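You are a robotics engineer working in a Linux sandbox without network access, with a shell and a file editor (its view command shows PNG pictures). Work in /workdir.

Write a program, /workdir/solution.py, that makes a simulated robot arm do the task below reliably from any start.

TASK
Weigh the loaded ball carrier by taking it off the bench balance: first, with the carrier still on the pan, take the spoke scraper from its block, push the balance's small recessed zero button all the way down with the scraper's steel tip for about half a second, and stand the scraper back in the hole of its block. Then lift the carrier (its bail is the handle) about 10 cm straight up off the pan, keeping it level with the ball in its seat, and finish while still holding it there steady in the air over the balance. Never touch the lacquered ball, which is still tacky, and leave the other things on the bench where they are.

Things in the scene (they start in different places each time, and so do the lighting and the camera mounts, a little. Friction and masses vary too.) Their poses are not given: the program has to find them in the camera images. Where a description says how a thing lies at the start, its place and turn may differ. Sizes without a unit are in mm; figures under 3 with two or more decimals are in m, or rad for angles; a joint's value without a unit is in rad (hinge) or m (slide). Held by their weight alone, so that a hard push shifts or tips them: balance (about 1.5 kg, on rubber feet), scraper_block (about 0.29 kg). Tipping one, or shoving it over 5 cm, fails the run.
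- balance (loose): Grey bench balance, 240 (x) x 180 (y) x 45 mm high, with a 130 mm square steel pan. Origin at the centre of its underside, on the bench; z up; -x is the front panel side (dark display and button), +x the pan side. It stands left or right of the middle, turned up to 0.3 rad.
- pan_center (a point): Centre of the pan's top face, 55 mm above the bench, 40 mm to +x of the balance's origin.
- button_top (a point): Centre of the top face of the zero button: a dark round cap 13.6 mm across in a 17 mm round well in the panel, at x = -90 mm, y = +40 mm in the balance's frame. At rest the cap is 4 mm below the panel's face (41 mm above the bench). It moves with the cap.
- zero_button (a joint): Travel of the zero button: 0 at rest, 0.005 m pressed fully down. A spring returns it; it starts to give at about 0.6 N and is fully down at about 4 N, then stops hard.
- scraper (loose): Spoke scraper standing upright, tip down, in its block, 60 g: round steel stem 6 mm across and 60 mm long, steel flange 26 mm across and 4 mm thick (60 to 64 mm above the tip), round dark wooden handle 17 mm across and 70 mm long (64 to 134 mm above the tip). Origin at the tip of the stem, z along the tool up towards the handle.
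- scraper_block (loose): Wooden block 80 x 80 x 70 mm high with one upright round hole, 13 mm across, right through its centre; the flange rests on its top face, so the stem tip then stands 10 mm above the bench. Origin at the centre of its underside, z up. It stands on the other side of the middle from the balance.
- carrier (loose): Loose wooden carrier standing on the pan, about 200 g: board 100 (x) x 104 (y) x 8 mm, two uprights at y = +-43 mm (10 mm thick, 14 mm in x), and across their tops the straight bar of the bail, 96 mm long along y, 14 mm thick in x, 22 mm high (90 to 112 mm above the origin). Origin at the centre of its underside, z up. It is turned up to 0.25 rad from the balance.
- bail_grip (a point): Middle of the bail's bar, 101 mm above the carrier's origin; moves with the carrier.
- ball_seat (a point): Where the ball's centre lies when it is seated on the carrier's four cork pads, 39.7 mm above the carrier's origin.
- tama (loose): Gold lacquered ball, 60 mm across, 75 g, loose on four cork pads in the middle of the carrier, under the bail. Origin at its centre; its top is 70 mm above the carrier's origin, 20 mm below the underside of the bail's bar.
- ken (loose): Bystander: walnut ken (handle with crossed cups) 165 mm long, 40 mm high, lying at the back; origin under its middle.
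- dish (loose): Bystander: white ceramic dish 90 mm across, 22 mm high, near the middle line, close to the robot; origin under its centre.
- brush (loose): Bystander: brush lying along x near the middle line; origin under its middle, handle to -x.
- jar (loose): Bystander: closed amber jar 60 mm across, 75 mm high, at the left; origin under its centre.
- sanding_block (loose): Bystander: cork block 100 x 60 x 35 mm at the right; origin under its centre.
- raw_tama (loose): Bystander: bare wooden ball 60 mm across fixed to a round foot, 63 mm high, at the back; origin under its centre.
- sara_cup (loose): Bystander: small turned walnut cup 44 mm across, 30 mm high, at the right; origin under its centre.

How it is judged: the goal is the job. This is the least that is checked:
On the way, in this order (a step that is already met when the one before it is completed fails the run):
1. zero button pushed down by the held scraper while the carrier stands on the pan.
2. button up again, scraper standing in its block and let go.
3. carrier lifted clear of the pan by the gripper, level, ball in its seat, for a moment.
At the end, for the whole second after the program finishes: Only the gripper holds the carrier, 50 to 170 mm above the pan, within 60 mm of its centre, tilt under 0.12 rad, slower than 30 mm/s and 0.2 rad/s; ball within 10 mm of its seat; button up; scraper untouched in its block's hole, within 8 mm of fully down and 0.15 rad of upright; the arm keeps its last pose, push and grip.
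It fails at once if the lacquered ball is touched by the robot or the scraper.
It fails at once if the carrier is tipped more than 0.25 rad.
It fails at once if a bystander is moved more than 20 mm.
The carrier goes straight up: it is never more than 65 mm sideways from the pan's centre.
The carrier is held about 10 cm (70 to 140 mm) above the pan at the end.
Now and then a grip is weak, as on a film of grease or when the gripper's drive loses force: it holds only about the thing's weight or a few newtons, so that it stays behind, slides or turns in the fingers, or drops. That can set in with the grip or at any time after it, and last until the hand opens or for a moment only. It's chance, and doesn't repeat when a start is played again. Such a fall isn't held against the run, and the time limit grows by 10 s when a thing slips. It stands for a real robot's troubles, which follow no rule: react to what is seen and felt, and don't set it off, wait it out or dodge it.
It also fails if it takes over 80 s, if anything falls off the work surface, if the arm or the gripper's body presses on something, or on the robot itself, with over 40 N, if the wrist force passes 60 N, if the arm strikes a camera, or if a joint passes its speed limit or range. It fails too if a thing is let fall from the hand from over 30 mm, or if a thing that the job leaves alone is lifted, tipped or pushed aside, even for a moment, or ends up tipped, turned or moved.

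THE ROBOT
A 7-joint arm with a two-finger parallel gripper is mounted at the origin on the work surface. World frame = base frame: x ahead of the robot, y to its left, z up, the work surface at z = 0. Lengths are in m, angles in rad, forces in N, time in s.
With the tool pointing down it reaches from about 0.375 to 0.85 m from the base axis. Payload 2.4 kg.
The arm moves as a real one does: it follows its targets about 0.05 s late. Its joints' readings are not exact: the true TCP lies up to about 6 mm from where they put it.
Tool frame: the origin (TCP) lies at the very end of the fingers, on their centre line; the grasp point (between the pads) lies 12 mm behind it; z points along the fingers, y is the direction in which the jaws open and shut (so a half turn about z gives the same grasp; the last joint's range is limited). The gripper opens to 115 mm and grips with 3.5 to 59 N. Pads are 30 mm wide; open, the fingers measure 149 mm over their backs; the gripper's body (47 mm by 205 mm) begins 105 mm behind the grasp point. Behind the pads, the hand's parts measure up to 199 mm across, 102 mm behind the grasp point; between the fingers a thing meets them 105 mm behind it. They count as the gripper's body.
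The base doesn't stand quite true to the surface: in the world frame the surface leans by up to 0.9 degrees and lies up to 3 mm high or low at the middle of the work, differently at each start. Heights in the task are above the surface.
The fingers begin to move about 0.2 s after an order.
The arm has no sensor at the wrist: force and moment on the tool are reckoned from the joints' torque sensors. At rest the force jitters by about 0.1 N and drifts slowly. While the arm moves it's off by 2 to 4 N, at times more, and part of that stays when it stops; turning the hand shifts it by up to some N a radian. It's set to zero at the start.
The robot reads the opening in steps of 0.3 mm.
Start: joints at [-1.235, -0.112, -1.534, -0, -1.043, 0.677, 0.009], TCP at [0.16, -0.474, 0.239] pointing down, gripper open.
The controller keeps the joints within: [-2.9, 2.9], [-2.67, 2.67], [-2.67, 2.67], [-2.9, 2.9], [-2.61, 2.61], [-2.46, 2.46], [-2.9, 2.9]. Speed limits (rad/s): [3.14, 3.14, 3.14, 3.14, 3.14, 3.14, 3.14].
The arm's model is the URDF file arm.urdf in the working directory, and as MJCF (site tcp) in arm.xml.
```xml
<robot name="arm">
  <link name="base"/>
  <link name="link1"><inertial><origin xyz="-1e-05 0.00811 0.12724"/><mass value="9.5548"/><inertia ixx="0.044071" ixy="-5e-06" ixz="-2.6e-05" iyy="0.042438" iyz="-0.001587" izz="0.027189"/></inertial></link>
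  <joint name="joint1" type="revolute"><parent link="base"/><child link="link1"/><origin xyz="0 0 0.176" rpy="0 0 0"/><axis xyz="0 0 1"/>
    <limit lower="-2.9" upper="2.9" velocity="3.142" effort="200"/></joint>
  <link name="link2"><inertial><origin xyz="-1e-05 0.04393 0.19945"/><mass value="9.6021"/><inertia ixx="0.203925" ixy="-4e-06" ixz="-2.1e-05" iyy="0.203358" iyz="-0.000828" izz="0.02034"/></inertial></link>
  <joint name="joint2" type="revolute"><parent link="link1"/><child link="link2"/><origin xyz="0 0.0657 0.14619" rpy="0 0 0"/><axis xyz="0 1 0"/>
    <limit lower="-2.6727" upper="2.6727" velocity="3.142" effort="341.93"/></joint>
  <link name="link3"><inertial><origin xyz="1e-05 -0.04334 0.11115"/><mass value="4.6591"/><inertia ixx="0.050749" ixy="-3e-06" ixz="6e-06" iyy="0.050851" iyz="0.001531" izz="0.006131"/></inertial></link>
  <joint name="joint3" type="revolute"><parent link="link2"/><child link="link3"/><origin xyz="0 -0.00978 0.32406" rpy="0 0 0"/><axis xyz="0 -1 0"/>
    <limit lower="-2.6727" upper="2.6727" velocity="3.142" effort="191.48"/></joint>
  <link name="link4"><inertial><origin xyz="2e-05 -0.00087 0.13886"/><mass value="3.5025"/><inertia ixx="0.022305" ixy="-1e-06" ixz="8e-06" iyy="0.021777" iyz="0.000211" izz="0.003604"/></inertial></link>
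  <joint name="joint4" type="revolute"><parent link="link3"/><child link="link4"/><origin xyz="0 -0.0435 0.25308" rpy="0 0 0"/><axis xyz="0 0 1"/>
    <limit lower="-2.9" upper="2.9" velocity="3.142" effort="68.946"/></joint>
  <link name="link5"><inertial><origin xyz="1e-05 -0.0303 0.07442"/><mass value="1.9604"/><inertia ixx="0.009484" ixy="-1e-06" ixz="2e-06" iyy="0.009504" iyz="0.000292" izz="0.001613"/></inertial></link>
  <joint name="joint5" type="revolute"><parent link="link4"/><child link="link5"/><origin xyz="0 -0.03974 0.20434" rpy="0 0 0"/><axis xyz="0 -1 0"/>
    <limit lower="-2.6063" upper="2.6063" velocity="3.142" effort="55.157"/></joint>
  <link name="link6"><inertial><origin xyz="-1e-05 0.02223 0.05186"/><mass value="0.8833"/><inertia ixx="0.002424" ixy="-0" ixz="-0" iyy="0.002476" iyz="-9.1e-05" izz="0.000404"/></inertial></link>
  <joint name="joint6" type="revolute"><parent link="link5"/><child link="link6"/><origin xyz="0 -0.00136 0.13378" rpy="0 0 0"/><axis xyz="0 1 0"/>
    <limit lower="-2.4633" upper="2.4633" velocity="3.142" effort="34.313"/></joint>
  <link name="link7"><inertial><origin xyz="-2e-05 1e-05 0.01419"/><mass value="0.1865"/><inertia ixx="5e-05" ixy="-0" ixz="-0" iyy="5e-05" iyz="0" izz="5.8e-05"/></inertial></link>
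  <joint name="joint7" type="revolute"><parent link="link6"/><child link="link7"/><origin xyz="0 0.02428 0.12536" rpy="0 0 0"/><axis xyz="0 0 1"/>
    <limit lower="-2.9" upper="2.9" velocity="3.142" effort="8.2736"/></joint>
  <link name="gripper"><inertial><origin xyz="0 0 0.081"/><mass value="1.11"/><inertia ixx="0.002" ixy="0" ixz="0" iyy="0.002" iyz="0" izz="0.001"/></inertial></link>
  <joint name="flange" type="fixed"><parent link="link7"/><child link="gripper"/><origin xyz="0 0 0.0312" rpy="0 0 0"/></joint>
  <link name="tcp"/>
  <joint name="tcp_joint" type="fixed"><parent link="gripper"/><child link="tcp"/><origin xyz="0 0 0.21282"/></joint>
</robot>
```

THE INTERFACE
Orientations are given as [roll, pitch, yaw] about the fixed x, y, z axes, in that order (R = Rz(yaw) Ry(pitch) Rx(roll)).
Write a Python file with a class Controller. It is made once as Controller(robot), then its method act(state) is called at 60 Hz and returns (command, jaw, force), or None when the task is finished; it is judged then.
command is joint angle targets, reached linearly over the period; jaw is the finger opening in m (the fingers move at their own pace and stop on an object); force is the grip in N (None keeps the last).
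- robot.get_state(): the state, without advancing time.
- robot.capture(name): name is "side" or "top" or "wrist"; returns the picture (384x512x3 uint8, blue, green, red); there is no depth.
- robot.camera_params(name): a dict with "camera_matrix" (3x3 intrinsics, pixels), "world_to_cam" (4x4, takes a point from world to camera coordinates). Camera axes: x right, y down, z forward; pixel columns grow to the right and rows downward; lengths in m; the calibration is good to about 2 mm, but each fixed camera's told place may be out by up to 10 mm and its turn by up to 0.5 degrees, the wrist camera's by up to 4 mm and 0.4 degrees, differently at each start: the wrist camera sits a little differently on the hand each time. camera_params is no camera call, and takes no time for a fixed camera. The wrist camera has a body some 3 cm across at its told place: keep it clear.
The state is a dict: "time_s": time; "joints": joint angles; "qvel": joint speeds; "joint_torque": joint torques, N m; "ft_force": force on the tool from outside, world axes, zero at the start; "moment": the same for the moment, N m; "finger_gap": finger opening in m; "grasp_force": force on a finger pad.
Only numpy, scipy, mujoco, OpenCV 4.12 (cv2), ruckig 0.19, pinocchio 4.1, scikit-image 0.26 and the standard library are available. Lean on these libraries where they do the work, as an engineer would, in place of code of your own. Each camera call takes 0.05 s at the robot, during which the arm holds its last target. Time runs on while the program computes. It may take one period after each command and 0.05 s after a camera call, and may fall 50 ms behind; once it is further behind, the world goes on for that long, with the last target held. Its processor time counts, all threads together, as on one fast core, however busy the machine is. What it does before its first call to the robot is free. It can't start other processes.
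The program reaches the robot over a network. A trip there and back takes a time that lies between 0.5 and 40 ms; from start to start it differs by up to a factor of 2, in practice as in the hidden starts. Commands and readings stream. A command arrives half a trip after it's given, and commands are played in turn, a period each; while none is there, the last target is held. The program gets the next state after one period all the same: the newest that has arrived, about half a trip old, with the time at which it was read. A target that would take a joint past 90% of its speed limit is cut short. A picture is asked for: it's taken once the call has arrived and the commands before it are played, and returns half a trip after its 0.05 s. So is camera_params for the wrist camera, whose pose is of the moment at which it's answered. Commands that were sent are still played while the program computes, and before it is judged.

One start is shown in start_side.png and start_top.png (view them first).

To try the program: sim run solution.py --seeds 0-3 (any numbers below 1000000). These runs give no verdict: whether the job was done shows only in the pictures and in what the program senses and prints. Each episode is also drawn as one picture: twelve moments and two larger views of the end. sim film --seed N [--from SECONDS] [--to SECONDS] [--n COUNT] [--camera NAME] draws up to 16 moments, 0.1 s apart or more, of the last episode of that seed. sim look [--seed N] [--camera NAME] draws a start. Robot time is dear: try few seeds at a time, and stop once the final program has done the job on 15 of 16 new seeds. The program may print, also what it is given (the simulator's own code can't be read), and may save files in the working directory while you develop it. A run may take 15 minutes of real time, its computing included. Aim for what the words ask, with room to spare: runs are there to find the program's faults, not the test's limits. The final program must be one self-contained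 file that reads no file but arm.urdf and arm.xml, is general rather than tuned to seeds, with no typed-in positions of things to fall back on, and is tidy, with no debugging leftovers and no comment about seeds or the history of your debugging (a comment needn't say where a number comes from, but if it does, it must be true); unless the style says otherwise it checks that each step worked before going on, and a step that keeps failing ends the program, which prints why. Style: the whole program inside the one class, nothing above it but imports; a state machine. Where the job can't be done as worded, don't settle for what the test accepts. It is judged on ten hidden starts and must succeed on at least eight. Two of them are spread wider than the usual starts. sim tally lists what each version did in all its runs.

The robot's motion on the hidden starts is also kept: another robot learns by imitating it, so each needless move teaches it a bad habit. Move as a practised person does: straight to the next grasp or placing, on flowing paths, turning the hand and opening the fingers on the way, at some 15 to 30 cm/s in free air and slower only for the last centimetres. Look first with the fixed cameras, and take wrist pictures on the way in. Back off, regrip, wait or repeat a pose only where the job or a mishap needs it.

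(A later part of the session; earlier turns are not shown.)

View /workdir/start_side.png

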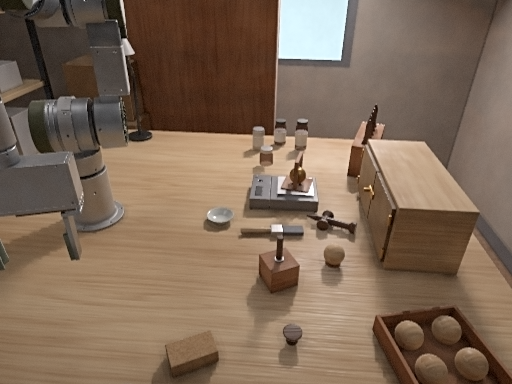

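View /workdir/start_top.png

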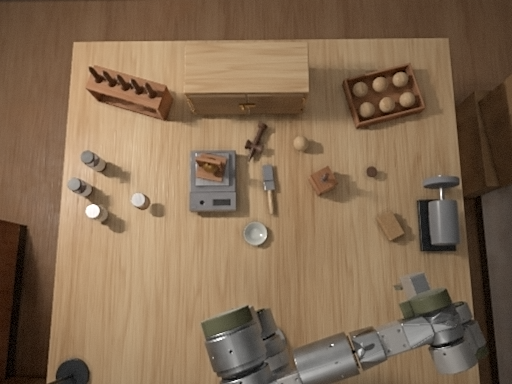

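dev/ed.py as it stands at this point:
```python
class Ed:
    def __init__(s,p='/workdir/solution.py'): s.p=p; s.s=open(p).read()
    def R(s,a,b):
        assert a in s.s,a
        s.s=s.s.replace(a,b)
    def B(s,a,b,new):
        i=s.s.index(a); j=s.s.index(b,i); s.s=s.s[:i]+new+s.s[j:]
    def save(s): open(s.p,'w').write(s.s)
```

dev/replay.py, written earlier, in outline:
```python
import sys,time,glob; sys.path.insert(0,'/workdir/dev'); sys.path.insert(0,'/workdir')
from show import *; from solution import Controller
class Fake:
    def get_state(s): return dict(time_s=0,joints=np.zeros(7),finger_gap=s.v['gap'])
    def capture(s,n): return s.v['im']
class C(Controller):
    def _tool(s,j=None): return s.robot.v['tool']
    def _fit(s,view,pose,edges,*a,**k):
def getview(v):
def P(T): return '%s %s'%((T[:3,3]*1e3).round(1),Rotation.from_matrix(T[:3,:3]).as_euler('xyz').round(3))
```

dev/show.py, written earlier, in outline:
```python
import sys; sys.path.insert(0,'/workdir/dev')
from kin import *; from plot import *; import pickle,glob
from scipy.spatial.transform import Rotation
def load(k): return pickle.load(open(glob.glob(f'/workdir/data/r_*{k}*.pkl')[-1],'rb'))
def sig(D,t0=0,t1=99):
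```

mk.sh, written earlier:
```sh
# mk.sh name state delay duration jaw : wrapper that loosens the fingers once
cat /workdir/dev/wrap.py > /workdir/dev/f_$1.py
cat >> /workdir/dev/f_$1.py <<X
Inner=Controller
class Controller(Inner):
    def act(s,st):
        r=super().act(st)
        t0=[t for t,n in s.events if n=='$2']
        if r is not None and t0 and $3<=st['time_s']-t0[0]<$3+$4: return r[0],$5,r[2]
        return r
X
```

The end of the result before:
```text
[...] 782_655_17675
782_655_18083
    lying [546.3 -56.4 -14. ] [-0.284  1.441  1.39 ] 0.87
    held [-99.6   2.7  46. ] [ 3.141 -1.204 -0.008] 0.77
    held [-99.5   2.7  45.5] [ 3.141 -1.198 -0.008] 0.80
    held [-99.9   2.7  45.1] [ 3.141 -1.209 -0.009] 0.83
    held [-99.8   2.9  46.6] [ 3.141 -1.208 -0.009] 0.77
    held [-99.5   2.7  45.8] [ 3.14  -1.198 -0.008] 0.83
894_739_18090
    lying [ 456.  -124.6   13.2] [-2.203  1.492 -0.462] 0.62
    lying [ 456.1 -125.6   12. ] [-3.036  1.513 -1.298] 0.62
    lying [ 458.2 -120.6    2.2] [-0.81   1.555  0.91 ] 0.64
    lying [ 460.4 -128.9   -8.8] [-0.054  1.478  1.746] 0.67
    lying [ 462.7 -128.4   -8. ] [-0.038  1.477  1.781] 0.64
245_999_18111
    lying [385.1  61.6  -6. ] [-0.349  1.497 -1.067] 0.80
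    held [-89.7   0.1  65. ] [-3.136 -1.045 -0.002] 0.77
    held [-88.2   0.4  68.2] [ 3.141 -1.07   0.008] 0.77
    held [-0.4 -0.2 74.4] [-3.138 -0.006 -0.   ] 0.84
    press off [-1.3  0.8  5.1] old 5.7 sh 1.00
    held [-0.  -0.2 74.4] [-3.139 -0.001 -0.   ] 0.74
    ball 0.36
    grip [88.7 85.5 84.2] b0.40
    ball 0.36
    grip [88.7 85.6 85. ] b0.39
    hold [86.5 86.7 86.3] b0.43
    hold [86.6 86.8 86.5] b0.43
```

```bash
cd /workdir; python - <<'E'
import sys; sys.path.insert(0,'/workdir/dev')
from ed import *
e=Ed()
e.B("        self.held = self._turned(0.0","    def _reach_button",'''        view = yield from self._wrist_view()
        self.held = self._fit_gripped_scraper(self._from_tool(view), view.tool[2, 3] - self.scraper[2, 3])
        self._rise(self.block[2, 3] + self.TRAVEL_HEIGHT, gently=True)
        if (yield from self._follow(self._weak, early=self.CORNER)):
            self.lost_at = self.block[:2, 3].copy()
            yield from self._set_down(grasp[2], self.LENGTH - self.SCRAPER_HOLD)
            self._rise(self.TRAVEL_HEIGHT)
            return self._retry(self._reach_scraper, "the grip on the scraper gave way")
        return self._reach_button

''')
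e.R("best, blend = cost.argmin(), 0.35","best, blend = cost.argmin(), self.CORNER")
e.R("    TURN_RADIUS =","    CORNER = 0.35  # time by which travel overlaps the rise before it\n    TURN_RADIUS =")
e.B("        depth = rim[2]","        self.zeroed = True",'''        balance, share = self._fit_balance(view, self.balance, self.carrier)
        offset = (self._apply(balance, self.BUTTON) if share > 0.65 else rim) - (view.tool @ self.held)[:3, 3]
        aside, depth = np.linalg.norm(offset[:2]), offset[2]
        in_well = depth > 0.7 * self.BUTTON_DOWN or (depth > 0.001 and aside < self.WELL_R - self.STEM_R - 0.0015)
        self._rise(rim[2] + 0.135, gently=True)
        if not (pressed and in_well):
            return self._retry(self._reach_button, "the button did not go all the way down")
        self._say(f"balance zeroed, the tip {1000 * depth:.1f} mm down the well and {1000 * aside:.1f} mm off centre")
''')
e.R("pushes by feel and checks how deep it got","pushes by feel and checks where the tip has got to")
e.B("        trouble = \"the scraper did not enter the hole\"","        upright = not",'''        hand = self._hand_for_upright()
        mouth = self._apply(self.block, [0, 0, self.BLOCK[2]]) - hand @ self.held[:3, 3]
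        unsure, speed = (0.012, 0.02) if self._slanted() else (0.007, self.SLOW)
        self._approach(mouth + [0, 0, unsure], lined_up=0.012, hand=hand)
        self._go(mouth - [0, 0, unsure], speed=speed, blend=0.25)
        self._go(mouth - [0, 0, self.STEM - 0.009], speed=0.11, blend=0.15)
        self._go(mouth - [0, 0, self.STEM - 0.001], speed=self.SLOW, blend=0.25)
        touched = self._resistance(6.0)
        yield from self._follow(lambda: self._empty() or touched())
        if self._empty():
            return self._scraper_lost()
        if mouth[2] - self._tool()[2, 3] < self.STEM - 0.025:
            yield from self._see_tip_on_block()
            self._rise(self._tool()[2, 3] + 0.02)
            yield from self._follow()
            return self._retry(self._stand_scraper, "the scraper did not enter the hole")

''')
e.B("        pose, share = self._fit_carrier(view, self.carrier, 0.004","        return self._lift_carrier",'''        self.held = np.linalg.inv(view.tool) @ self._fit_board(view, self.carrier, 0.006)[0]
''')
e.B("        poses = []\n        for _ in range(2)","        if not self._ball_seated",'''        hangs = []
        for _ in range(2):
            yield from self._wait(0.15, self._weak)
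            view = yield from self._wrist_view()
            pose, share = self._fit_board(view, view.tool @ self.held, 0.012)
            shift = (np.linalg.inv(view.tool) @ pose - self.held)[:3, 3]
            hangs.append(shift[2])
            swing = np.linalg.norm(shift[:2]) / self.CARRIER_HOLD
            if self._weak() or share < 0.5 or swing > 0.06 or hangs[-1] > 0.006 or hangs[-1] - hangs[0] > 0.002:
                return self._retry(self._set_carrier_down, "the carrier slipped in the fingers")
''')
e.R("mm above the pan, tilt {tilt:.3f} rad, ball","mm above the pan, swung by {swing:.3f} rad, ball")
e.B("        \"\"\"Lowers the carrier, which","    def _scraper_lost",'''        """Puts the carrier back on the pan for a fresh grip."""
        height = self.carrier[2, 3] + self.CARRIER_HOLD
        yield from self._set_down(height, self.BAR_TOP - self.CARRIER_HOLD)
        self._rise(height + 0.06)
        return self._reach_bail

''')
e.R("    def _open(self):",'''    def _set_down(self, height, slack):
        """Lowers the hand to `height` and lets go of a thing that may have slid down by as much as `slack`."""
        if not self._empty():
            self._go([*self.goal[:2, 3], min(self.goal[2, 3], height + slack)], speed=self.BRISK)
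            self._go([*self.goal[:2, 3], height], speed=self.SLOW, blend=0.25)
            touched = self._resistance(8.0)
            yield from self._follow(lambda: self._empty() or touched())
        yield from self._open()

    def _open(self):''')
e.R("< 0.3 * self.GRIP","< 0.6 * self.GRIP")
e.R("""carrier upright on the pan")
""","""carrier upright on the pan")
        if not self._ball_seated(view, self.carrier):
            return self._retry(self._reach_bail, "the ball is not seen in its seat")
""")
e.R("        self.dbg = np.median(ball) - np.median(board)\n","");e.R("np.median(board) > 0.1","np.median(board) > 0.13")
e.B("    def _see_held_scraper","    def _see_balance",'''    def _from_tool(self, view):
        """The same picture in the tool's frame, with nothing masked."""
        return SimpleNamespace(maps=view.maps, hidden=np.zeros_like(view.hidden), projection=view.projection @ view.tool,
                               eye=self._apply(np.linalg.inv(view.tool), view.eye))

    def _see_held_scraper(self, view, pressing=False):
        """Measures the scraper's pose in the fingers, and masks it out of the view."""
        local = self._from_tool(view)
        if self._slanted():
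            pose, share = self._fit_whole_scraper(local, self.held, (0.005, 0.0005, 0.005, 0.015, 0.04, 0.015),
                                                  scatter=(0.005, 0, 0.005, 0, 0.03, 0))
        else:
            pose, share = self._fit_hanging_scraper(local, pressing)
            if share > 0.5 and np.linalg.norm(pose[:3, 3] - self.held[:3, 3]) > 0.004:
                self._say("the scraper has shifted in the fingers")
        if share > 0.5:
            self.held = pose
        for part in self._scraper_hulls(view.tool @ self.held):
            self._paint(view, view.hidden, part, 2)

    def _see_tip_on_block(self):
        """A tip that rests on the block is where its line of sight meets the block's top."""
        view = yield from self._wrist_view()
        self._see_held_scraper(view)
        self._see_block(view, 0.0005)
        sight = (view.tool @ self.held)[:3, 3] - view.eye
        tip = view.eye + sight * (self.block[2, 3] + self.BLOCK[2] - view.eye[2]) / sight[2]
        self.held[:3, 3] = self._apply(np.linalg.inv(view.tool), tip)

''')
e.R("self._fit_carrier(view, self.carrier, 0.0007, 0.008)","self._fit_carrier(view, self.carrier)")
e.B("    def _fit_carrier(","        eye = self",'''    def _board_edges(self, view, carrier):
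        edges = self._outline(view, carrier, self.BOARD)
        return edges[np.abs(edges[:, :, 0]).min(1) > 0.01]  # those that the bail does not cover

    def _fit_board(self, view, guess, height_spread):
        return self._fit(view, guess, self._board_edges(view, guess), (0.006, 0.006, height_spread, 0.004, 0.004, 0.05),
                         (0, 1, 0), signed=True, reaches=(10, 6, 3))

    def _fit_carrier(self, view, guess):
        """The carrier standing on the pan, whose height is known."""
        guess, _ = self._fit_board(view, guess, 0.0005)
        edges = np.concatenate([self._board_edges(view, guess), self._rectangle(self.BAR, self.BAR_TOP, piece=0.012)])
        return self._fit(view, guess, edges, (0.003, 0.003, 0.0005, 0.008, 0.008, 0.03), (1, 1, 0), reaches=(3, 2, 2))

    def _fit_whole_scraper(self, view, guess, spread, scatter):
        """The scraper seen from the side: the best fit from starts that `scatter` round `guess`."""
''')
e.R("scatter = np.r_[np.zeros((1, 6)), np.random.default_rng(0).normal(size=(24, 6))] * spread","starts = np.r_[np.zeros((1, 6)), np.random.default_rng(0).normal(size=(20, 6))] * scatter")
e.R("for twist in scatter)","for twist in starts)")
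e.R("(0.005, 0.005, 0.003, 0.04, 0.04, 0.08))","(0.005, 0.005, 0.002, 0.03, 0.03, 0.08),\n                                                      scatter=(0.004, 0.004, 0, 0, 0, 0.06))")
e.R("(0.004, 0.004, 0.004, 0.05, 0.05, 0.06))","(0.004, 0.004, 0.003, 0.04, 0.04, 0.06),\n                                              scatter=(0.004, 0.004, 0, 0, 0, 0.05))")
e.B("    def _fit_hanging_scraper","    # -----",'''    def _hanging_parts(self):
        """What shows of a scraper that hangs in the fingers: edges of its tip, its flange and its handle's end."""
        stem = [self._line((0, y, 0), (0, y, 0.03), 0.015) for y in (-self.STEM_R, self.STEM_R)]
        return (np.concatenate([self._ring(self.STEM_R, 0.0, start=np.pi - 1.2, sweep=2.4, count=2)] + stem),
                self._ring(self.FLANGE_R, self.STEM, start=np.pi - 0.7, sweep=1.4, count=3),
                self._ring(self.END_R, self.END, count=10))

    def _score_parts(self, view, asides, reaches):
        """For each of those parts, how well it lies on edges at each place between the pads."""
        shifts = np.stack(np.broadcast_arrays(asides[:, None], 0, reaches), -1)
        light = cv2.extractChannel(view.maps, self.LIGHT)
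        slopes = cv2.merge([cv2.Sobel(light, -1, 1, 0, scale=1 / 8), cv2.Sobel(light, -1, 0, 1, scale=1 / 8)])
        for part in self._hanging_parts():
            points = part[:, 1::3] * [1, -1, -1]
            normals = self._normals(self._project(view, points + [0, 0, self.SCRAPER_HOLD])).astype(np.float32)
            pixels = self._project(view, points + shifts[:, :, None, None]).astype(np.float32)
            slope = cv2.remap(slopes, pixels.reshape(len(asides), -1, 2), None, cv2.INTER_LINEAR).reshape(pixels.shape)
            yield np.sqrt(np.abs(np.einsum("xzpkc,pkc->xzp", slope, normals) / 3).clip(0, 0.08)).sum(2)

    def _fit_gripped_scraper(self, view, reach):
        """The pose in the fingers of the scraper that still stands in its block."""
        asides = np.arange(-0.008, 0.008, 0.0003)
        _, flange, end = self._score_parts(view, asides, np.array([reach]))
        guess = self._turned(asides[(flange + end).argmax()], reach, 0.0)
        return self._fit(view, guess, np.concatenate(self._hanging_parts()[1:]),
                         (0.001, 0.0004, 0.001, 0.002, 0.004, 1e-4), (1, 0.3, 0), reaches=(2, 2))[0]

    def _fit_hanging_scraper(self, view, pressing):
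        """Tries all slides and turns between the pads if the handle's end has moved. The well hides a pressing tip."""
        asides, reaches = np.arange(-0.024, 0.0241, 0.0006), np.arange(self.FLANGE_TOP - 0.001, 0.126, 0.0015)
        on_tip, on_flange, on_end = self._score_parts(view, asides, reaches)
        edges = np.concatenate(self._hanging_parts()[pressing:])
        aside, reach = self._apply(self.held, [0, 0, self.END])[[0, 2]] + [0, self.END]
        unmoved = on_end[np.abs(asides - aside) < 0.001][:, np.abs(reaches - reach) < 0.0016]
        if unmoved.size and unmoved.max() > 0.85 * on_end.max():
            return self._fit(view, self.held, edges, (0.0005, 0.0003, 1e-4, 0.002, 0.005, 1e-4), (1, 0.3, 0),
                             reaches=(2, 2))

        tip, end = np.mgrid[:len(asides), :len(asides)]
        flange = np.round(tip + (end - tip) * self.STEM / self.END).astype(int)
        score = (not pressing) * on_tip[tip] + on_flange[flange] + on_end[end]
        score -= 50 * np.abs(asides[tip] - asides[end])[..., None] + 50 * np.abs(asides[flange] - aside)[..., None]
        i, j, k = np.unravel_index(score.argmax(), score.shape)
        guess = self._turned(asides[i], reaches[k], np.arcsin((asides[i] - asides[j]) / self.END))
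        return self._fit(view, guess, edges, (0.001, 0.0004, 0.001, 0.003, 0.01, 1e-4), (1, 0.3, 0), reaches=(2, 2))

''')
# room for the fingers beside a lying scraper
e.R("""                return self._grip_fallen_scraper
""","""                if not self._choose_lying_hold(view):
                    return self._give_up("the fallen scraper lies too close to other things to be taken")
                return self._grip_fallen_scraper
""")
e.R("    def _ball_seated",'''    def _choose_lying_hold(self, view):
        """Picks the place along the lying scraper's handle with most room for the fingers. False if there is none."""
        level = np.cross([0, 0, 1], self.scraper[:3, 2])
        crowding = {}
        for hold in (self.LYING_HOLD, self.LYING_HOLD + 0.012, self.LYING_HOLD - 0.006):
            axis = self._apply(self.scraper, self._corners((0,), (0,), hold + np.linspace(-0.005, 0.03, 8)))
            across = np.linspace(0.015, 0.031, 5) * [[-1], [1]]
            pixels = self._project(view, axis + across[..., None, None] * level).reshape(2, -1, 2).astype(np.float32)
            colours = cv2.remap(view.maps, pixels, None, cv2.INTER_LINEAR, borderMode=cv2.BORDER_REPLICATE)
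            odd = np.abs(colours - np.median(colours, axis=(0, 1))) > (np.inf, 0.2, 0.04)
            crowding[hold] = odd.any(2).mean(1).max()
        self.lying_hold = min(crowding, key=crowding.get)
        return crowding[self.lying_hold] < 0.3

    def _ball_seated''')
e.R("        handle = [0, 0, self.LYING_HOLD]\n        tipward","        handle = [0, 0, self.lying_hold]\n        tipward")
e.R("        self.lost_at = None\n","        self.lost_at = self.lying_hold = None\n")
e.R("self.jaw = 0.036","self.jaw = 0.030")
e.R("gaps[-1] < 0.03:","gaps[-1] < 0.025:")
e.R("""        last, handle = None, [0, 0, self.LYING_HOLD]
        for _ in range(6):""","""        last, handle = None, [0, 0, self.LYING_HOLD]
        for _ in range(5):""")
e.save()
e=Ed('/workdir/dev/replay.py'); e.R("c._fit_carrier(w,c.carrier,.004,.03)","c._fit_board(w,c.carrier,.006)"); e.R("c._fit_held_carrier(w)","c._fit_board(w,w.tool@c.held,.012)"); e.R("0.004, 0.05, 0.05, 0.06))","0.003, 0.04, 0.04, 0.06),(0.004, 0.004, 0, 0, 0, 0.05))"); e.save()
E
cat > /tmp/a.py <<'E'
import sys; sys.path.insert(0,'/workdir/dev')
from replay import *
for f in sorted(glob.glob('/workdir/data/r_*'),key=lambda f:f[-9:]):
    D=pickle.load(open(f,'rb')); out=[]; held=None
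    for v in D['views']:
        if v['tool'] is None: continue
        st=v['state']; c,w=getview(v)
        if st=='_grip_scraper':
            held=c._fit_gripped_scraper(c._from_tool(w),w.tool[2,3]-c.scraper[2,3]); out.append('grip '+P(held))
        if st in('_reach_block','_reach_button','_press_button'):
            if held is not None: c.held=held
            c._see_held_scraper(w,st=='_press_button'); out.append(st+' '+P(c.held)+' %.2f'%max(x[2] for x in c.fits))
            if not c._slanted(): held=c.held
        if st=='_grip_fallen_scraper':
            T,sh=c._fit_whole_scraper(w,c.scraper,(0.004, 0.004, 0.003, 0.04, 0.04, 0.06),(0.004, 0.004, 0, 0, 0, 0.05)); out.append('lying '+P(T)+' %.2f'%sh)
        if st=='_find_fallen_scraper':
            c.scraper=T=c._find_lying_scraper(w,v['tool'][:2,3]-.07*v['tool'][:2,0]); out.append('find '+('-' if T is None else P(T)+' %.2f %s %s'%(max(x[2] for x in c.fits),c._choose_lying_hold(w),c.lying_hold)))
    print(f[-17:-4],*out,sep='\n    ')
E
OMP_NUM_THREADS=1 python /tmp/a.py
```

```text
989_660_16849
358_943_16853
358_943_16966
    grip [ 2.2  0.3 74. ] [-3.141  0.001  0.   ]
    _reach_button [ 2.7  0.1 74. ] [-3.14   0.003  0.   ] 0.95
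    _press_button [ 2.7  0.2 74. ] [-3.14   0.001  0.   ] 0.69
    _reach_block [ 3.   0.1 74. ] [-3.139  0.005  0.   ] 0.79
    _reach_block [ 3.1  0.2 74. ] [-3.138  0.006  0.   ] 0.74
    _reach_block [ 3.2  0.1 74. ] [-3.138  0.006  0.   ] 0.79
    _reach_block [ 3.2  0.1 74. ] [-3.138  0.006  0.   ] 0.68
    _reach_block [ 3.2  0.1 74. ] [-3.138  0.007  0.   ] 0.74
989_660_16970
    grip [ 0.  -0.  74.8] [ 3.141  0.002 -0.   ]
    _reach_button [-0.4  0.  74.8] [ 3.141  0.001 -0.   ] 0.74
    _press_button [-0.3  0.1 74.8] [-3.141  0.002  0.   ] 0.77
    _reach_block [-0.4  0.1 74.8] [3.142 0.    0.   ] 0.84
739_832_16972
    grip [ 0.3  0.2 74.2] [-3.141  0.     0.   ]
    _reach_button [-0.   0.2 74.2] [-3.141 -0.001 -0.   ] 0.74
    _press_button [-0.1  0.3 74.2] [-3.141 -0.003 -0.   ] 0.85
    _reach_block [-0.2  0.1 74.2] [-3.14  -0.004 -0.   ] 0.79
643_841_17605
    _reach_button [-0.6  0.3 74.4] [-3.141 -0.    -0.   ] 0.68
    _press_button [-0.6  0.3 74.4] [-3.141 -0.    -0.   ] 0.46
    _reach_block [-0.9  0.3 74.4] [-3.141 -0.002  0.   ] 0.68
670_867_17605
    _reach_button [-0.4  0.2 74.4] [-3.139  0.005  0.   ] 0.68
    _press_button [-0.7  0.4 74.4] [-3.138  0.005  0.   ] 0.62
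    _reach_block [-0.6  0.4 74.4] [-3.137  0.005  0.   ] 0.68
772_922_17606
    _reach_button [-0.8  0.2 74.5] [-3.14   0.005  0.   ] 0.79
    _press_button [-0.8  0.3 74.5] [-3.139  0.006  0.   ] 0.77
    _reach_block [-0.8  0.2 74.5] [-3.139  0.005  0.   ] 0.68
8.6 s: the scraper has shifted in the fingers
413_754_17607
    _reach_button [-0.2 -0.  79.8] [ 3.14   0.003 -0.   ] 0.74
    _press_button [-0.3 -0.1 79.8] [ 3.14   0.002 -0.   ] 0.85
    _reach_block [-0.2 -0.1 79.8] [ 3.14   0.001 -0.   ] 0.63
245_999_17670
782_655_17675
    find [544.1 -56.   17. ] [ 3.141  1.46  -1.479] 0.83 True 0.106
    find [543.9 -56.   15.8] [ 3.138  1.471 -1.481] 0.83 True 0.106
    find [539.2 -53.3  14.8] [ 3.138  1.471 -1.475] 0.93 True 0.106
    find [539.3 -53.2  13.5] [ 3.137  1.481 -1.474] 0.93 True 0.106
    find [539.2 -53.1  13.6] [ 3.139  1.481 -1.474] 0.87 True 0.106
782_655_18083
    find [539.4 -56.2  15.7] [ 3.138  1.479 -1.476] 0.87 True 0.106
    find [546.1 -55.4  16.2] [ 3.141  1.469 -1.459] 0.77 True 0.106
    find [544.2 -57.1  10.7] [-3.14   1.509 -1.48 ] 1.00 True 0.106
    find [544.  -57.2  10.7] [-3.14   1.509 -1.48 ] 1.00 True 0.106
    lying [544.3 -56.8   8.4] [-3.132  1.534 -1.472] 0.77
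    _reach_block [-96.    3.2  43.2] [ 3.108 -1.075  0.001] 0.77
    _reach_block [-95.6   3.2  42.5] [ 3.117 -1.148 -0.   ] 0.80
    _reach_block [-95.8   3.3  43.7] [ 3.107 -1.068  0.001] 0.80
    _reach_block [-95.6   3.4  44.1] [ 3.107 -1.064  0.001] 0.77
    _reach_block [-99.1   3.4  46. ] [ 3.122 -1.179 -0.   ] 0.83
894_739_18090
    find [ 451.1 -125.5   14.3] [-3.13   1.508 -1.456] 0.77 True 0.09999999999999999
    find [ 468.6 -122.5   12.9] [-3.141  1.511 -1.338] 0.90 True 0.09999999999999999
    find [ 467.9 -123.    12.9] [ 3.131  1.511 -1.351] 1.00 True 0.09999999999999999
    lying [ 456.7 -125.    13. ] [ 3.137  1.515 -1.402] 0.67
    find [ 454.1 -125.9   12.2] [-3.128  1.513 -1.433] 0.90 False 0.09999999999999999
    find [ 468.4 -122.9   13. ] [ 3.123  1.511 -1.354] 1.00 True 0.09999999999999999
    lying [ 455.7 -125.3   13.2] [-3.139  1.51  -1.406] 0.62
    find [ 442.2 -129.9   12.9] [-3.13   1.513 -1.499] 1.00 False 0.09999999999999999
    find [ 467.5 -123.1   12.8] [ 3.134  1.511 -1.355] 0.90 True 0.09999999999999999
    lying [ 456.6 -124.5   13.4] [ 3.133  1.519 -1.406] 0.67
    find [ 449.7 -126.3   12.2] [ 3.136  1.513 -1.488] 0.90 False 0.09999999999999999
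    find [ 471.7 -122.1   12.8] [ 3.141  1.512 -1.302] 0.90 True 0.09999999999999999
    find [ 470.3 -122.2   13. ] [ 3.13   1.511 -1.327] 0.90 True 0.09999999999999999
    find [ 452.8 -126.    12.3] [ 3.139  1.512 -1.463] 1.00 False 0.09999999999999999
    lying [ 454.6 -127.9   20.4] [-3.126  1.437 -1.443] 0.62
    find [ 448.9 -126.2   12.6] [ 3.136  1.512 -1.497] 1.00 False 0.09999999999999999
    find [ 468.1 -122.8   13. ] [ 3.123  1.511 -1.357] 1.00 True 0.09999999999999999
    lying [ 457.4 -127.4   21.8] [-3.13   1.444 -1.419] 0.59
245_999_18111
    find [385.9  60.5  18.9] [-3.133  1.469  2.406] 0.77 True 0.118
    find [385.9  60.1  14. ] [3.14  1.504 2.397] 0.77 True 0.118
    lying [385.4  62.5  11.5] [-3.053  1.517  2.506] 0.77
    _reach_block [-96.6  -1.2  51.1] [-3.137 -1.099 -0.   ] 0.77
    _reach_block [-89.2   0.2  66.1] [-3.134 -1.093  0.001] 0.73
    _reach_button [ 0.1 -0.  74.4] [-3.14  -0.002 -0.   ] 0.84
    _press_button [ 0.1  0.  74.4] [-3.14  -0.003 -0.   ] 0.77
    _reach_block [ 0.1 -0.2 74.4] [-3.139 -0.    -0.   ] 0.74
```

```bash
cd /workdir; python - <<'E'
import sys; sys.path.insert(0,'/workdir/dev')
from ed import *
e=Ed()
e.R("(0.005, 0.0005, 0.005, 0.015, 0.04, 0.015),","(0.005, 0.0005, 0.001, 0.015, 0.01, 0.015),");e.R("scatter=(0.005, 0, 0.005, 0, 0.03, 0)","scatter=(0.005, 0, 0, 0, 0, 0.01)")
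e.R("                if share > best_share:\n","""                ends = self._project(view, self._apply(pose, [(0, 0, self.STEM / 2), (0, 0, self.LENGTH)]))
                if share > best_share and np.all((ends > 0) & (ends < view.hidden.shape[::-1])):
""")
e.R("                if not self._choose_lying_hold(view):","                self.lost_at = last[:2]\n                if not self._choose_lying_hold(view):")
e.save()
E
sh dev/mk.sh drop _reach_button 0.4 0.3 0.022; sh dev/mk.sh drop2 _reach_block 1.7 0.3 0.022; sh dev/mk.sh stay _grip_scraper 1.9 0.5 0.022;  sh dev/mk.sh bail _lift_carrier 0.45 0.3 0.02
sim run dev/f_drop.py --seeds 12-13; sim run dev/f_drop2.py --seeds 14-15; sim run dev/f_stay.py --seeds 16; sim run dev/f_bail.py --seeds 17
```

```text
seed 12: stopped at 46.98 s: the force at the wrist passed 60 N (46.98 s, 0.65 s of it while the program computed)
  peaks (forces smoothed over 0.04 s; joint_speed as a share of its limit): {'wrist_N': 61.2, 'joint_speed': 0.74}
  printed:
    6.5 s: the grip on the scraper gave way
    11.4 s: the scraper slipped out of the fingers
    37.5 s: balance zeroed, the tip 9.1 mm down the well and 1.6 mm off centre
    42.8 s: scraper back in its block
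seed 13: ran (10.64 s, 0.42 s of it while the program computed)
  peaks (forces smoothed over 0.04 s; joint_speed as a share of its limit): {'wrist_N': 2.7, 'joint_speed': 0.29}
  printed:
    7.3 s: the scraper slipped out of the fingers
    9.0 s: stopping: the fallen scraper lies too close to other things to be taken
    /workdir/data/r_151_902_18401.pkl _reach_scraper@0.2 _grip_scraper@3.4 _reach_button@6.1 _find_fallen_scraper@7.3 None@9.0
seed 12 drawn, picture: /workdir/pics/film_23_12.png
seed 13 drawn, picture: /workdir/pics/film_23_13.png
2 run
seed 14: ran (23.25 s, 0.91 s of it while the program computed)
  peaks (forces smoothed over 0.04 s; joint_speed as a share of its limit): {'wrist_N': 12.78, 'joint_speed': 0.25}
  printed:
    10.8 s: balance zeroed, the tip 9.7 mm down the well and 0.9 mm off centre
    13.4 s: the scraper slipped out of the fingers
    21.7 s: stopping: the hand cannot turn the fallen scraper upright over its block
    /workdir/data/r_851_652_18475.pkl _reach_scraper@0.2 _grip_scraper@3.8 _reach_button@6.5 _press_button@8.8 _reach_block@10.8 _find_fallen_scraper@13.4 _grip_fallen_scraper@15.3 None@21.7
seed 15: ran (16.58 s, 1.12 s of it while the program computed)
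  peaks (forces smoothed over 0.04 s; joint_speed as a share of its limit): {'wrist_N': 9.11, 'joint_speed': 0.27}
  printed:
    7.7 s: the scraper has shifted in the fingers
    9.7 s: balance zeroed, the tip 9.4 mm down the well and 1.0 mm off centre
    12.3 s: the scraper slipped out of the fingers
    12.8 s: the scraper is not in its block
    14.9 s: stopping: the fallen scraper lies where the hand cannot safely take it
    /workdir/data/r_027_700_18469.pkl _reach_scraper@0.2 _grip_scraper@2.8 _reach_button@5.5 _press_button@7.7 _reach_block@9.7 _reach_scraper@12.3 _find_fallen_scraper@12.8 _grip_fallen_scraper@14.9 None@14.9
seed 14 drawn, picture: /workdir/pics/film_25_14.png
seed 15 drawn, picture: /workdir/pics/film_25_15.png
2 run
seed 16: ran (25.95 s)
  peaks (forces smoothed over 0.04 s; joint_speed as a share of its limit): {'wrist_N': 11.2, 'joint_speed': 0.27}
  printed:
    6.5 s: the grip on the scraper gave way
    14.0 s: balance zeroed, the tip 8.0 mm down the well and 0.8 mm off centre
    18.7 s: scraper back in its block
    24.5 s: done: carrier held 99 mm above the pan, swung by 0.011 rad, ball in its seat
    /workdir/data/r_655_914_18513.pkl _reach_scraper@0.2 _grip_scraper@3.3 _reach_scraper@6.5 _grip_scraper@7.4 _reach_button@10.1 _press_button@12.1 _reach_block@14.0 _stand_scraper@16.6 _reach_bail@18.7 _grip_bail@21.4 _lift_carrier@22.8 _hold_carrier@24.1 None@24.5
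seed 16 drawn, picture: /workdir/pics/film_26_16.png
1 run
seed 17: ran (25.12 s)
  peaks (forces smoothed over 0.04 s; joint_speed as a share of its limit): {'wrist_N': 11.56, 'joint_speed': 0.29}
  printed:
    9.2 s: balance zeroed, the tip 10.7 mm down the well and 0.6 mm off centre
    14.2 s: scraper back in its block
    19.1 s: the grip on the bail gave way
    23.7 s: done: carrier held 99 mm above the pan, swung by 0.013 rad, ball in its seat
    /workdir/data/r_168_676_18547.pkl _reach_scraper@0.2 _grip_scraper@2.2 _reach_button@4.9 _press_button@7.1 _reach_block@9.2 _stand_scraper@12.1 _reach_bail@14.2 _grip_bail@16.8 _lift_carrier@18.2 _set_carrier_down@19.1 _reach_bail@20.0 _grip_bail@20.5 _lift_carrier@22.0 _hold_carrier@23.3 None@23.7
seed 17 drawn, picture: /workdir/pics/film_27_17.png
1 run
```

```bash
cd /workdir; sim film --seed 12 --from 45 --to 47 --n 12 --camera wrist; sim film --seed 12 --from 12 --to 47 --n 16 --camera side; python - <<'E'
import sys; sys.path.insert(0,'/workdir/dev')
from show import *
import io,contextlib
o=[]
for k in('18401','18475','18469'):
    D=load(k); D['views']=D['views'][-3:]
    for v in D['views']: v['fits']=[max(v['fits'],key=lambda f:f[2])] if v['fits'] else []
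    o.append(views(D,box=(0,0,512,384),k=1,n=3)); print(D['log'][-1][1])
cv2.imwrite('/tmp/v.png',np.vstack(o))
E
ls -t pics | head -3
```

View /tmp/v.png

View /workdir/pics/film_23_12.png

```text
picture: /workdir/pics/part_0_12.png
picture: /workdir/pics/part_1_12.png
0 5.1 _grip_scraper _fit_gripped_scraper [ 1.3  0.4 74.2] [-3.14  -0.001 -0.   ] 0.77
1 8.7 _find_fallen_scraper <genexpr> [513.   -5.3   8.3] [-3.141  1.49   2.334] 0.83
2 9.0 _find_fallen_scraper <genexpr> [514.9  -7.8   7.6] [-3.138  1.5    2.333] 0.9
[ 0.0362 -0.0909 -1.4353 -0.     -1.0508  0.7464  1.757 ]
0 15.0 _find_fallen_scraper <genexpr> [485.4 224.3   5. ] [ 3.138  1.476 -1.691] 0.8
1 15.3 _find_fallen_scraper <genexpr> [485.6 224.3   5. ] [ 3.139  1.474 -1.691] 0.83
2 17.9 _grip_fallen_scraper <genexpr> [491.6 222.1  -0.6] [ 3.105  1.439 -1.721] 0.7
[ 0.6567  0.2332 -1.1897 -0.2677 -1.0066  0.9492  2.2738]
0 14.4 _find_fallen_scraper <genexpr> [646.2 -44.7   5.4] [3.141 1.51  2.633] 0.8
1 14.7 _find_fallen_scraper <genexpr> [645.  -50.5   5.6] [-3.141  1.46   2.639] 0.93
2 14.9 _find_fallen_scraper <genexpr> [645.1 -50.4   5.5] [3.137 1.459 2.622] 0.8
[-0.0778  0.2528 -1.1012 -0.     -0.9051  0.8825  1.7656]
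part_1_12.png
part_0_12.png
film_27_17.png
```

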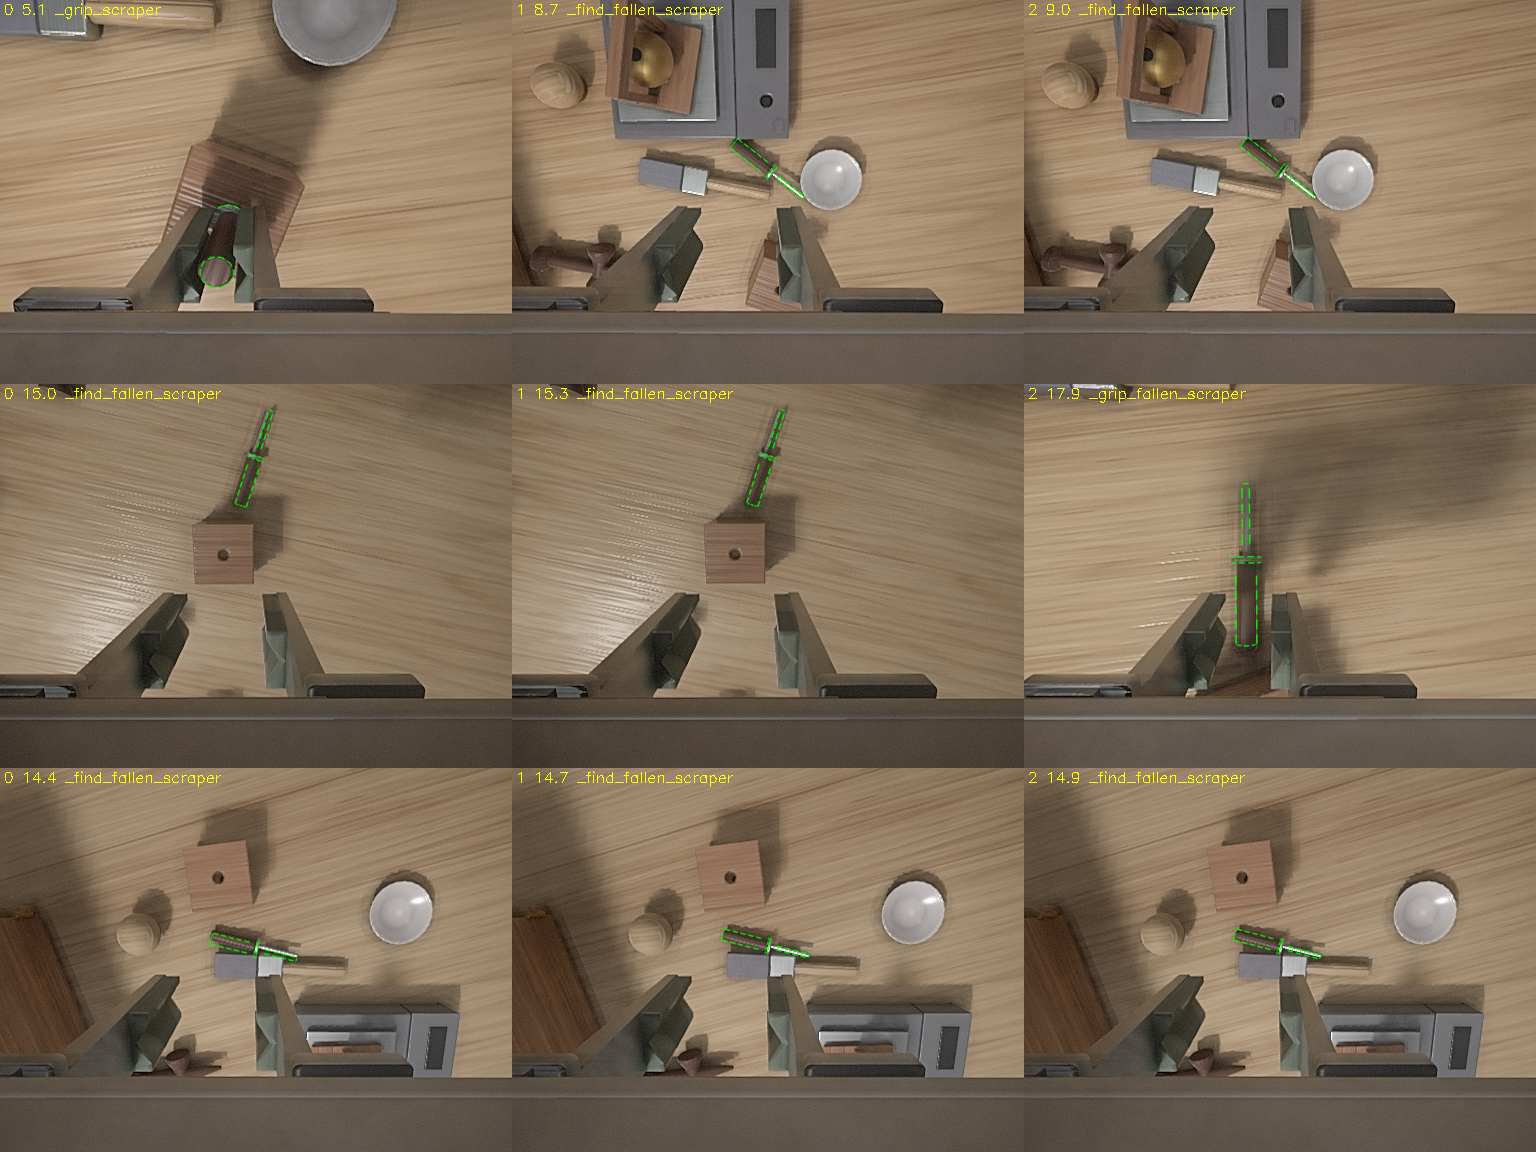

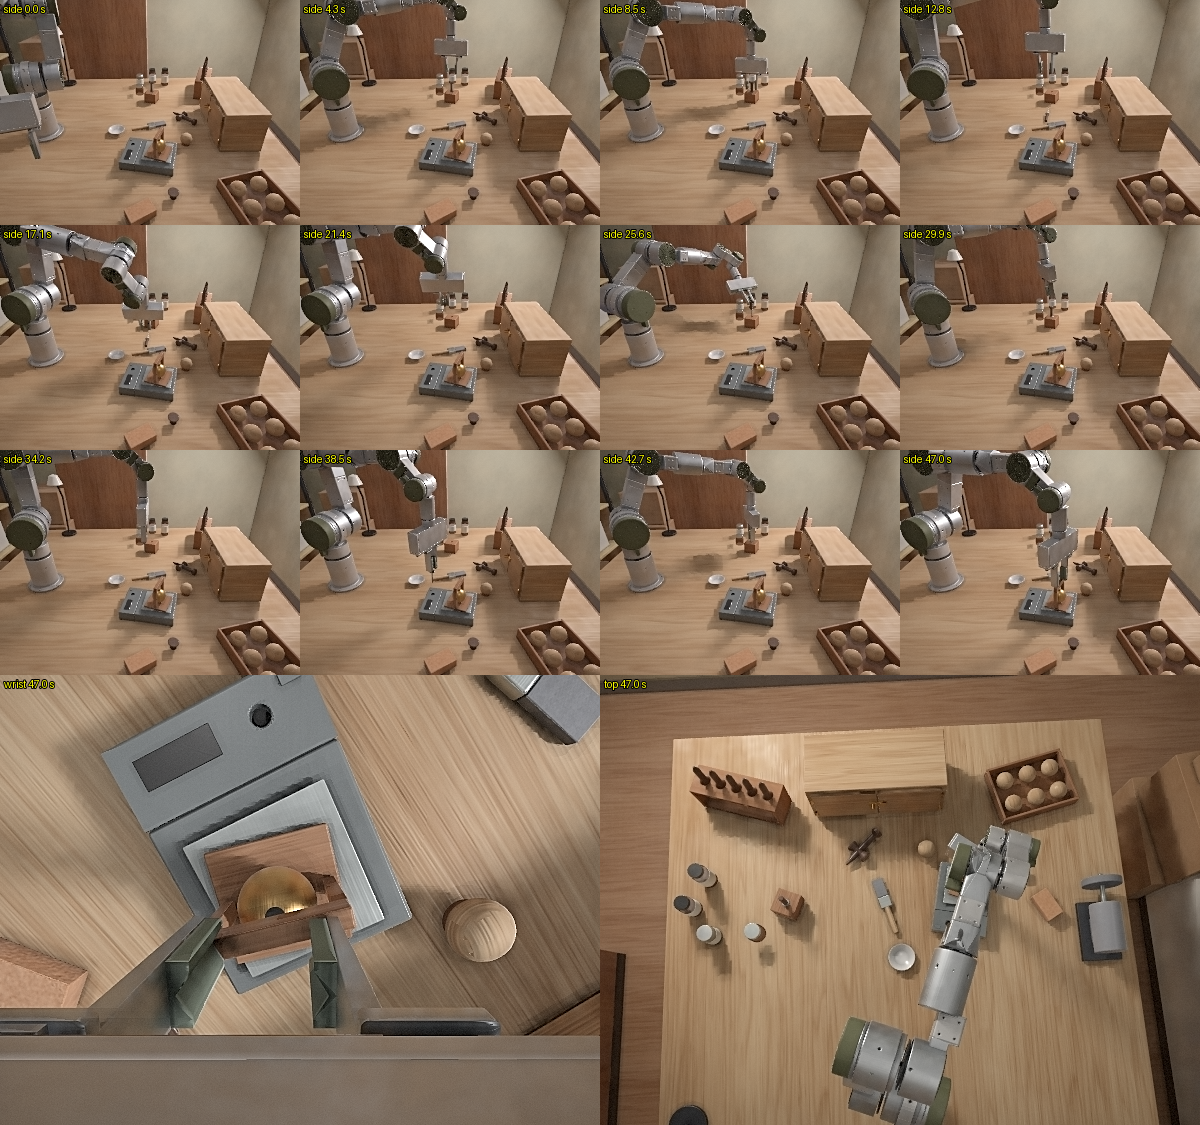

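```bash
cd /workdir; python - <<'E'
import sys; sys.path.insert(0,'/workdir/dev')
from ed import *
e=Ed()
e.B("    def _turn_to(","    @staticmethod\n    def _viewpoint",'''    def _swing_to(self, place, hand, then=None):
        """Turns the hand a long way, high up and in joint space, to end over `place`.

        Returns False, without moving, if the joints cannot get there, or from there straight on to `then`.
        """
        yield from self._follow()
        end = self._pose([*place, self.SWING_HEIGHT], hand)
        choices = []
        for last_joint in (-2.0, 0.0, 2.0):
            joints = self._trace(np.r_[np.arctan2(place[1], place[0]), self.posture[1:6], last_joint], end)
            if joints is not None and (then is None or self._trace(joints, self._pose(then, hand)) is not None):
                choices.append(joints)
        if not choices:
            return False
        self._rise(self.SWING_HEIGHT)
        yield from self._follow()
        order, profile = ruckig.InputParameter(7), ruckig.Trajectory(7)
        order.current_position = self.joints.tolist()
        order.target_position = min(choices, key=lambda joints: np.linalg.norm(joints - self.joints)).tolist()
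        order.max_velocity = [0.5, 0.5, 0.6, 1.0, 1.0, 1.0, 1.8]
        order.max_acceleration, order.max_jerk = [2.0] * 6 + [4.0], [15.0] * 7
        order.synchronization = ruckig.Synchronization.Phase
        ruckig.Ruckig(7).calculate(order, profile)
        path = [np.array(profile.at_time(time)[0]) for time in np.arange(0, profile.duration + self.PERIOD, self.PERIOD)]
        if min(self._tool(joints)[2, 3] for joints in path) < self.SWING_HEIGHT - 0.07:
            return False
        for self.joints in path:
            self.base = self.goal = self._tool(self.joints)
            yield
        return True

    def _trace(self, joints, end):
        """The joints after a straight move from `joints` to `end`; None if they cannot follow or the wrist gets low."""
        start = self._tool(joints)
        twist = self._twist(start, end)
        for share in np.linspace(0, 1, 3 + int(self._length(twist) / 0.015))[1:]:
            joints = self._solve_joints(self._moved(start, share * twist), joints)
        missed = self._length(self._twist(self._tool(joints), end))
        spare = np.abs(self.model.jnt_range[:, 1]) - np.abs(joints)
        return joints if missed < 0.001 and spare.min() > 0.1 and self.data.xpos[4:8, 2].min() > 0.17 else None

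''')
e.R("    LIFT = 0.100","    SWING_HEIGHT = 0.300\n    LIFT = 0.100")
e.R("self.joints, self.jaw = None, 0.115","self.joints, self.posture, self.jaw = None, None, 0.115")
e.R("""        self.joints = np.array(self.robot.get_state()["joints"])
""","""        self.joints = self.posture = np.array(self.robot.get_state()["joints"])
""")
e.R("""                self._advance()
                return self.joints.copy(), self.jaw, self.GRIP
""","""                self._advance()
                if self._length(self._twist(self._tool(self.joints), self.target)) < 0.004:
                    return self.joints.copy(), self.jaw, self.GRIP
                self.state = self._give_up("the joints cannot follow the hand's path")
""")
e.B("        self._go(self.goal[:3, 3] - 0.04 *","    def _reach_bail",'''        if upright:
            self._rise(self.TRAVEL_HEIGHT)
            return self._reach_scraper
        self._go(self.goal[:3, 3] - 0.04 * hand[:, 2], speed=self.BRISK)
        if not (yield from self._swing_to(self.block[:2, 3], self._hand_down(self.balance))):
            return self._give_up("the hand cannot turn back to point down")
        return self._reach_scraper

''')
e.R("""        self._travel(self._viewpoint(self.block[:2, 3], self.TRAVEL_HEIGHT, hand), hand)
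""","""        self._travel(self._viewpoint(self.block[:2, 3], self.TRAVEL_HEIGHT, hand), hand)
""")
e.B("        spot = self._viewpoint(place, 0.28","        last, handle",'''        spot = self._viewpoint(place, self.SWING_HEIGHT, hand, 0.05)[:2]
        if not (yield from self._swing_to(spot * max(1.0, 0.39 / np.linalg.norm(spot)), hand)):
            return self._retry(self._find_fallen_scraper, trouble)
''')
e.B("        hands = [(level *","        self.jaw = 0.030",'''        grasp = self._apply(self.scraper, handle)
        for lean in (0.75, 0.55, 0.35):
            hand = (level * Rotation.from_euler("y", -lean)).as_matrix()
            if self._hand_is_clear(grasp, hand, block=True) and (yield from self._swing_to(grasp[:2], hand, grasp)):
                break
        else:
            return self._give_up("the fallen scraper lies where the hand cannot safely take it")
''')
e.R("        self._go(grasp + [0, 0, 0.05], speed=self.BRISK)\n","        self._go(grasp + [0, 0, 0.06])\n")
e.R("self._rise(self.TRAVEL_HEIGHT + 0.06, gently=True)\n        yield from self._follow()\n","self._rise(self.SWING_HEIGHT, gently=True)\n")
e.R("(yield from self._turn_to([*end[:2], self.goal[2, 3]], [hand], end))","(yield from self._swing_to(end[:2], hand, end))")
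e.R("- hand @ self.held[:3, 3], speed=self.BRISK)","- hand @ self.held[:3, 3])")
e.R("""        self.jaw, self.held = self.OPENING, None
        self._rise(self.TRAVEL_HEIGHT)
        over_block = np.linalg.norm(self.lost_at - self.block[:2, 3]) < 0.03
        return self._retry(self._reach_scraper if over_block else self._find_fallen_scraper,
""","""        over_block = np.linalg.norm(self.lost_at - self.block[:2, 3]) < 0.03
        self.jaw, self.held = self.OPENING, None
        self._rise(self.TRAVEL_HEIGHT)
        return self._retry(self._reach_scraper if over_block else self._find_fallen_scraper,
""")
# pointing down again is the job of reach_scraper
e.B("        if upright:\n            self._rise(self.TRAVEL_HEIGHT)","    def _reach_bail",'''        if not upright:
            self._go(self.goal[:3, 3] - 0.04 * hand[:, 2], speed=self.BRISK)
        self._rise(self.TRAVEL_HEIGHT)
        return self._reach_scraper

''')
e.R("""        self._travel(self._viewpoint(self.block[:2, 3], self.TRAVEL_HEIGHT, hand), hand)
""","""        leaning = -self.goal[2, 2] < np.cos(0.5)
        if leaning and not (yield from self._swing_to(self.block[:2, 3], hand)):
            return self._give_up("the hand cannot turn back to point down")
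        self._travel(self._viewpoint(self.block[:2, 3], self.TRAVEL_HEIGHT, hand), hand)
""")
e.R("""                return False
        return True

    # ------------------------------------------------------------------ motion""","""                return False
        return np.hypot(points[:, 0], points[:, 1]).max() < 0.85

    # ------------------------------------------------------------------ motion""")
e.R("Whether fingers, gripper body and wrist camera keep off the carrier and, if asked, the block.","Whether fingers, body and camera stay in the work area, off the carrier and, if asked, the block.")
e.save()
E
cat > /tmp/a.py <<'E'
# kinematic dry run of the recovery swings over random lying poses
import sys; sys.path.insert(0,'/workdir/dev')
from replay import *
from collections import Counter
D=load('18475'); v=D['views'][-2]; rng=np.random.default_rng(0); res=Counter(); worst=0
def run(c,g):
    global worst
    try:
        while True:
            q=c.joints.copy(); next(g); c._advance(); worst=max(worst,np.abs(c.joints-q).max()*60)
    except StopIteration as e: return e.value
for n in range(40):
    c=Controller(None)
    for k,x in v['known'].items(): setattr(c,k,x)
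    c.posture=D['log'][0][1]; c.joints=[l[1] for l in D['log'] if l[0]['time_s']<15][-1]; c.base=c.goal=c.target=c._tool(c.joints)
    p=np.r_[rng.uniform(.42,.66),rng.uniform(-.02,.2),.01]; a=rng.uniform(-np.pi,np.pi); level=Rotation.from_euler('xyz',[np.pi,0,a])
    for lean in (.75,.55,.35):
        hand=(level*Rotation.from_euler('y',-lean)).as_matrix()
        if c._hand_is_clear(p,hand,True) and run(c,c._swing_to(p[:2],hand,p)): break
    else: res['nograsp']+=1; print('nograsp',p,a); continue
    c.held=c._turned(-.106*np.cos(lean),.106*np.sin(lean),lean-np.pi/2); up=c._hand_for_upright(); stand=c._apply(c.block,[0,0,.01])
    for turn in sorted(np.arange(-6,6)*np.pi/6,key=abs):
        hand=Rotation.from_euler('z',turn).as_matrix()@up; end=stand-hand@c.held[:3,3]
        if c._hand_is_clear(end,hand) and run(c,c._swing_to(end[:2],hand,end)): break
    else: res['noturn %.2f'%lean]+=1; continue
    q=c.joints.copy()
    res['ok %.2f'%lean if run(c,c._swing_to(c.block[:2,3],c._hand_down(c.balance))) else 'noback']+=1
    if n<12: print(q)
print(res,worst)
E
python /tmp/a.py
```

```text
[ 0.4487  1.0749 -0.2177  0.2947 -0.6521  1.9901  0.3916]
[ 0.1605  0.6289 -0.8414  0.6531 -0.8211  1.4199  0.9724]
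nograsp [0.5656 0.1405 0.01  ] 0.27410390540137985
[ 0.3563  0.9652 -0.3738  0.4492 -0.7074  1.8392  0.6157]
[ 0.8622 -0.7137 -2.1261 -0.4009 -1.0375 -0.0346 -2.5869]
nograsp [0.4622 0.1699 0.01  ] 0.2605085298868297
[ 0.4046  1.2824 -0.0573  0.5415 -0.4203  2.3404  0.6292]
[ 0.1149 -0.659  -2.0931  0.6188 -0.9775  0.1743  2.2382]
[ 0.3246  1.1141 -0.2996  0.632  -0.5097  2.1265  0.7538]
[-0.1203 -0.7429 -2.2845  0.9491 -1.0961  0.0663  1.8782]
[ 0.9035  0.9808 -0.5189 -0.6895 -0.6257  1.8653 -0.8395]
[ 0.7061  1.0762 -0.2318 -0.2933 -0.6547  1.9715 -0.3915]
nograsp [0.5007 0.0131 0.01  ] -0.31202696181443246
nograsp [0.5257 0.19   0.01  ] -0.0006546219069853976
nograsp [0.4297 0.141  0.01  ] 0.718628304764358
Counter({'ok 0.75': 26, 'ok 0.55': 7, 'nograsp': 5, 'ok 0.35': 2}) 1.8000000000000416
```

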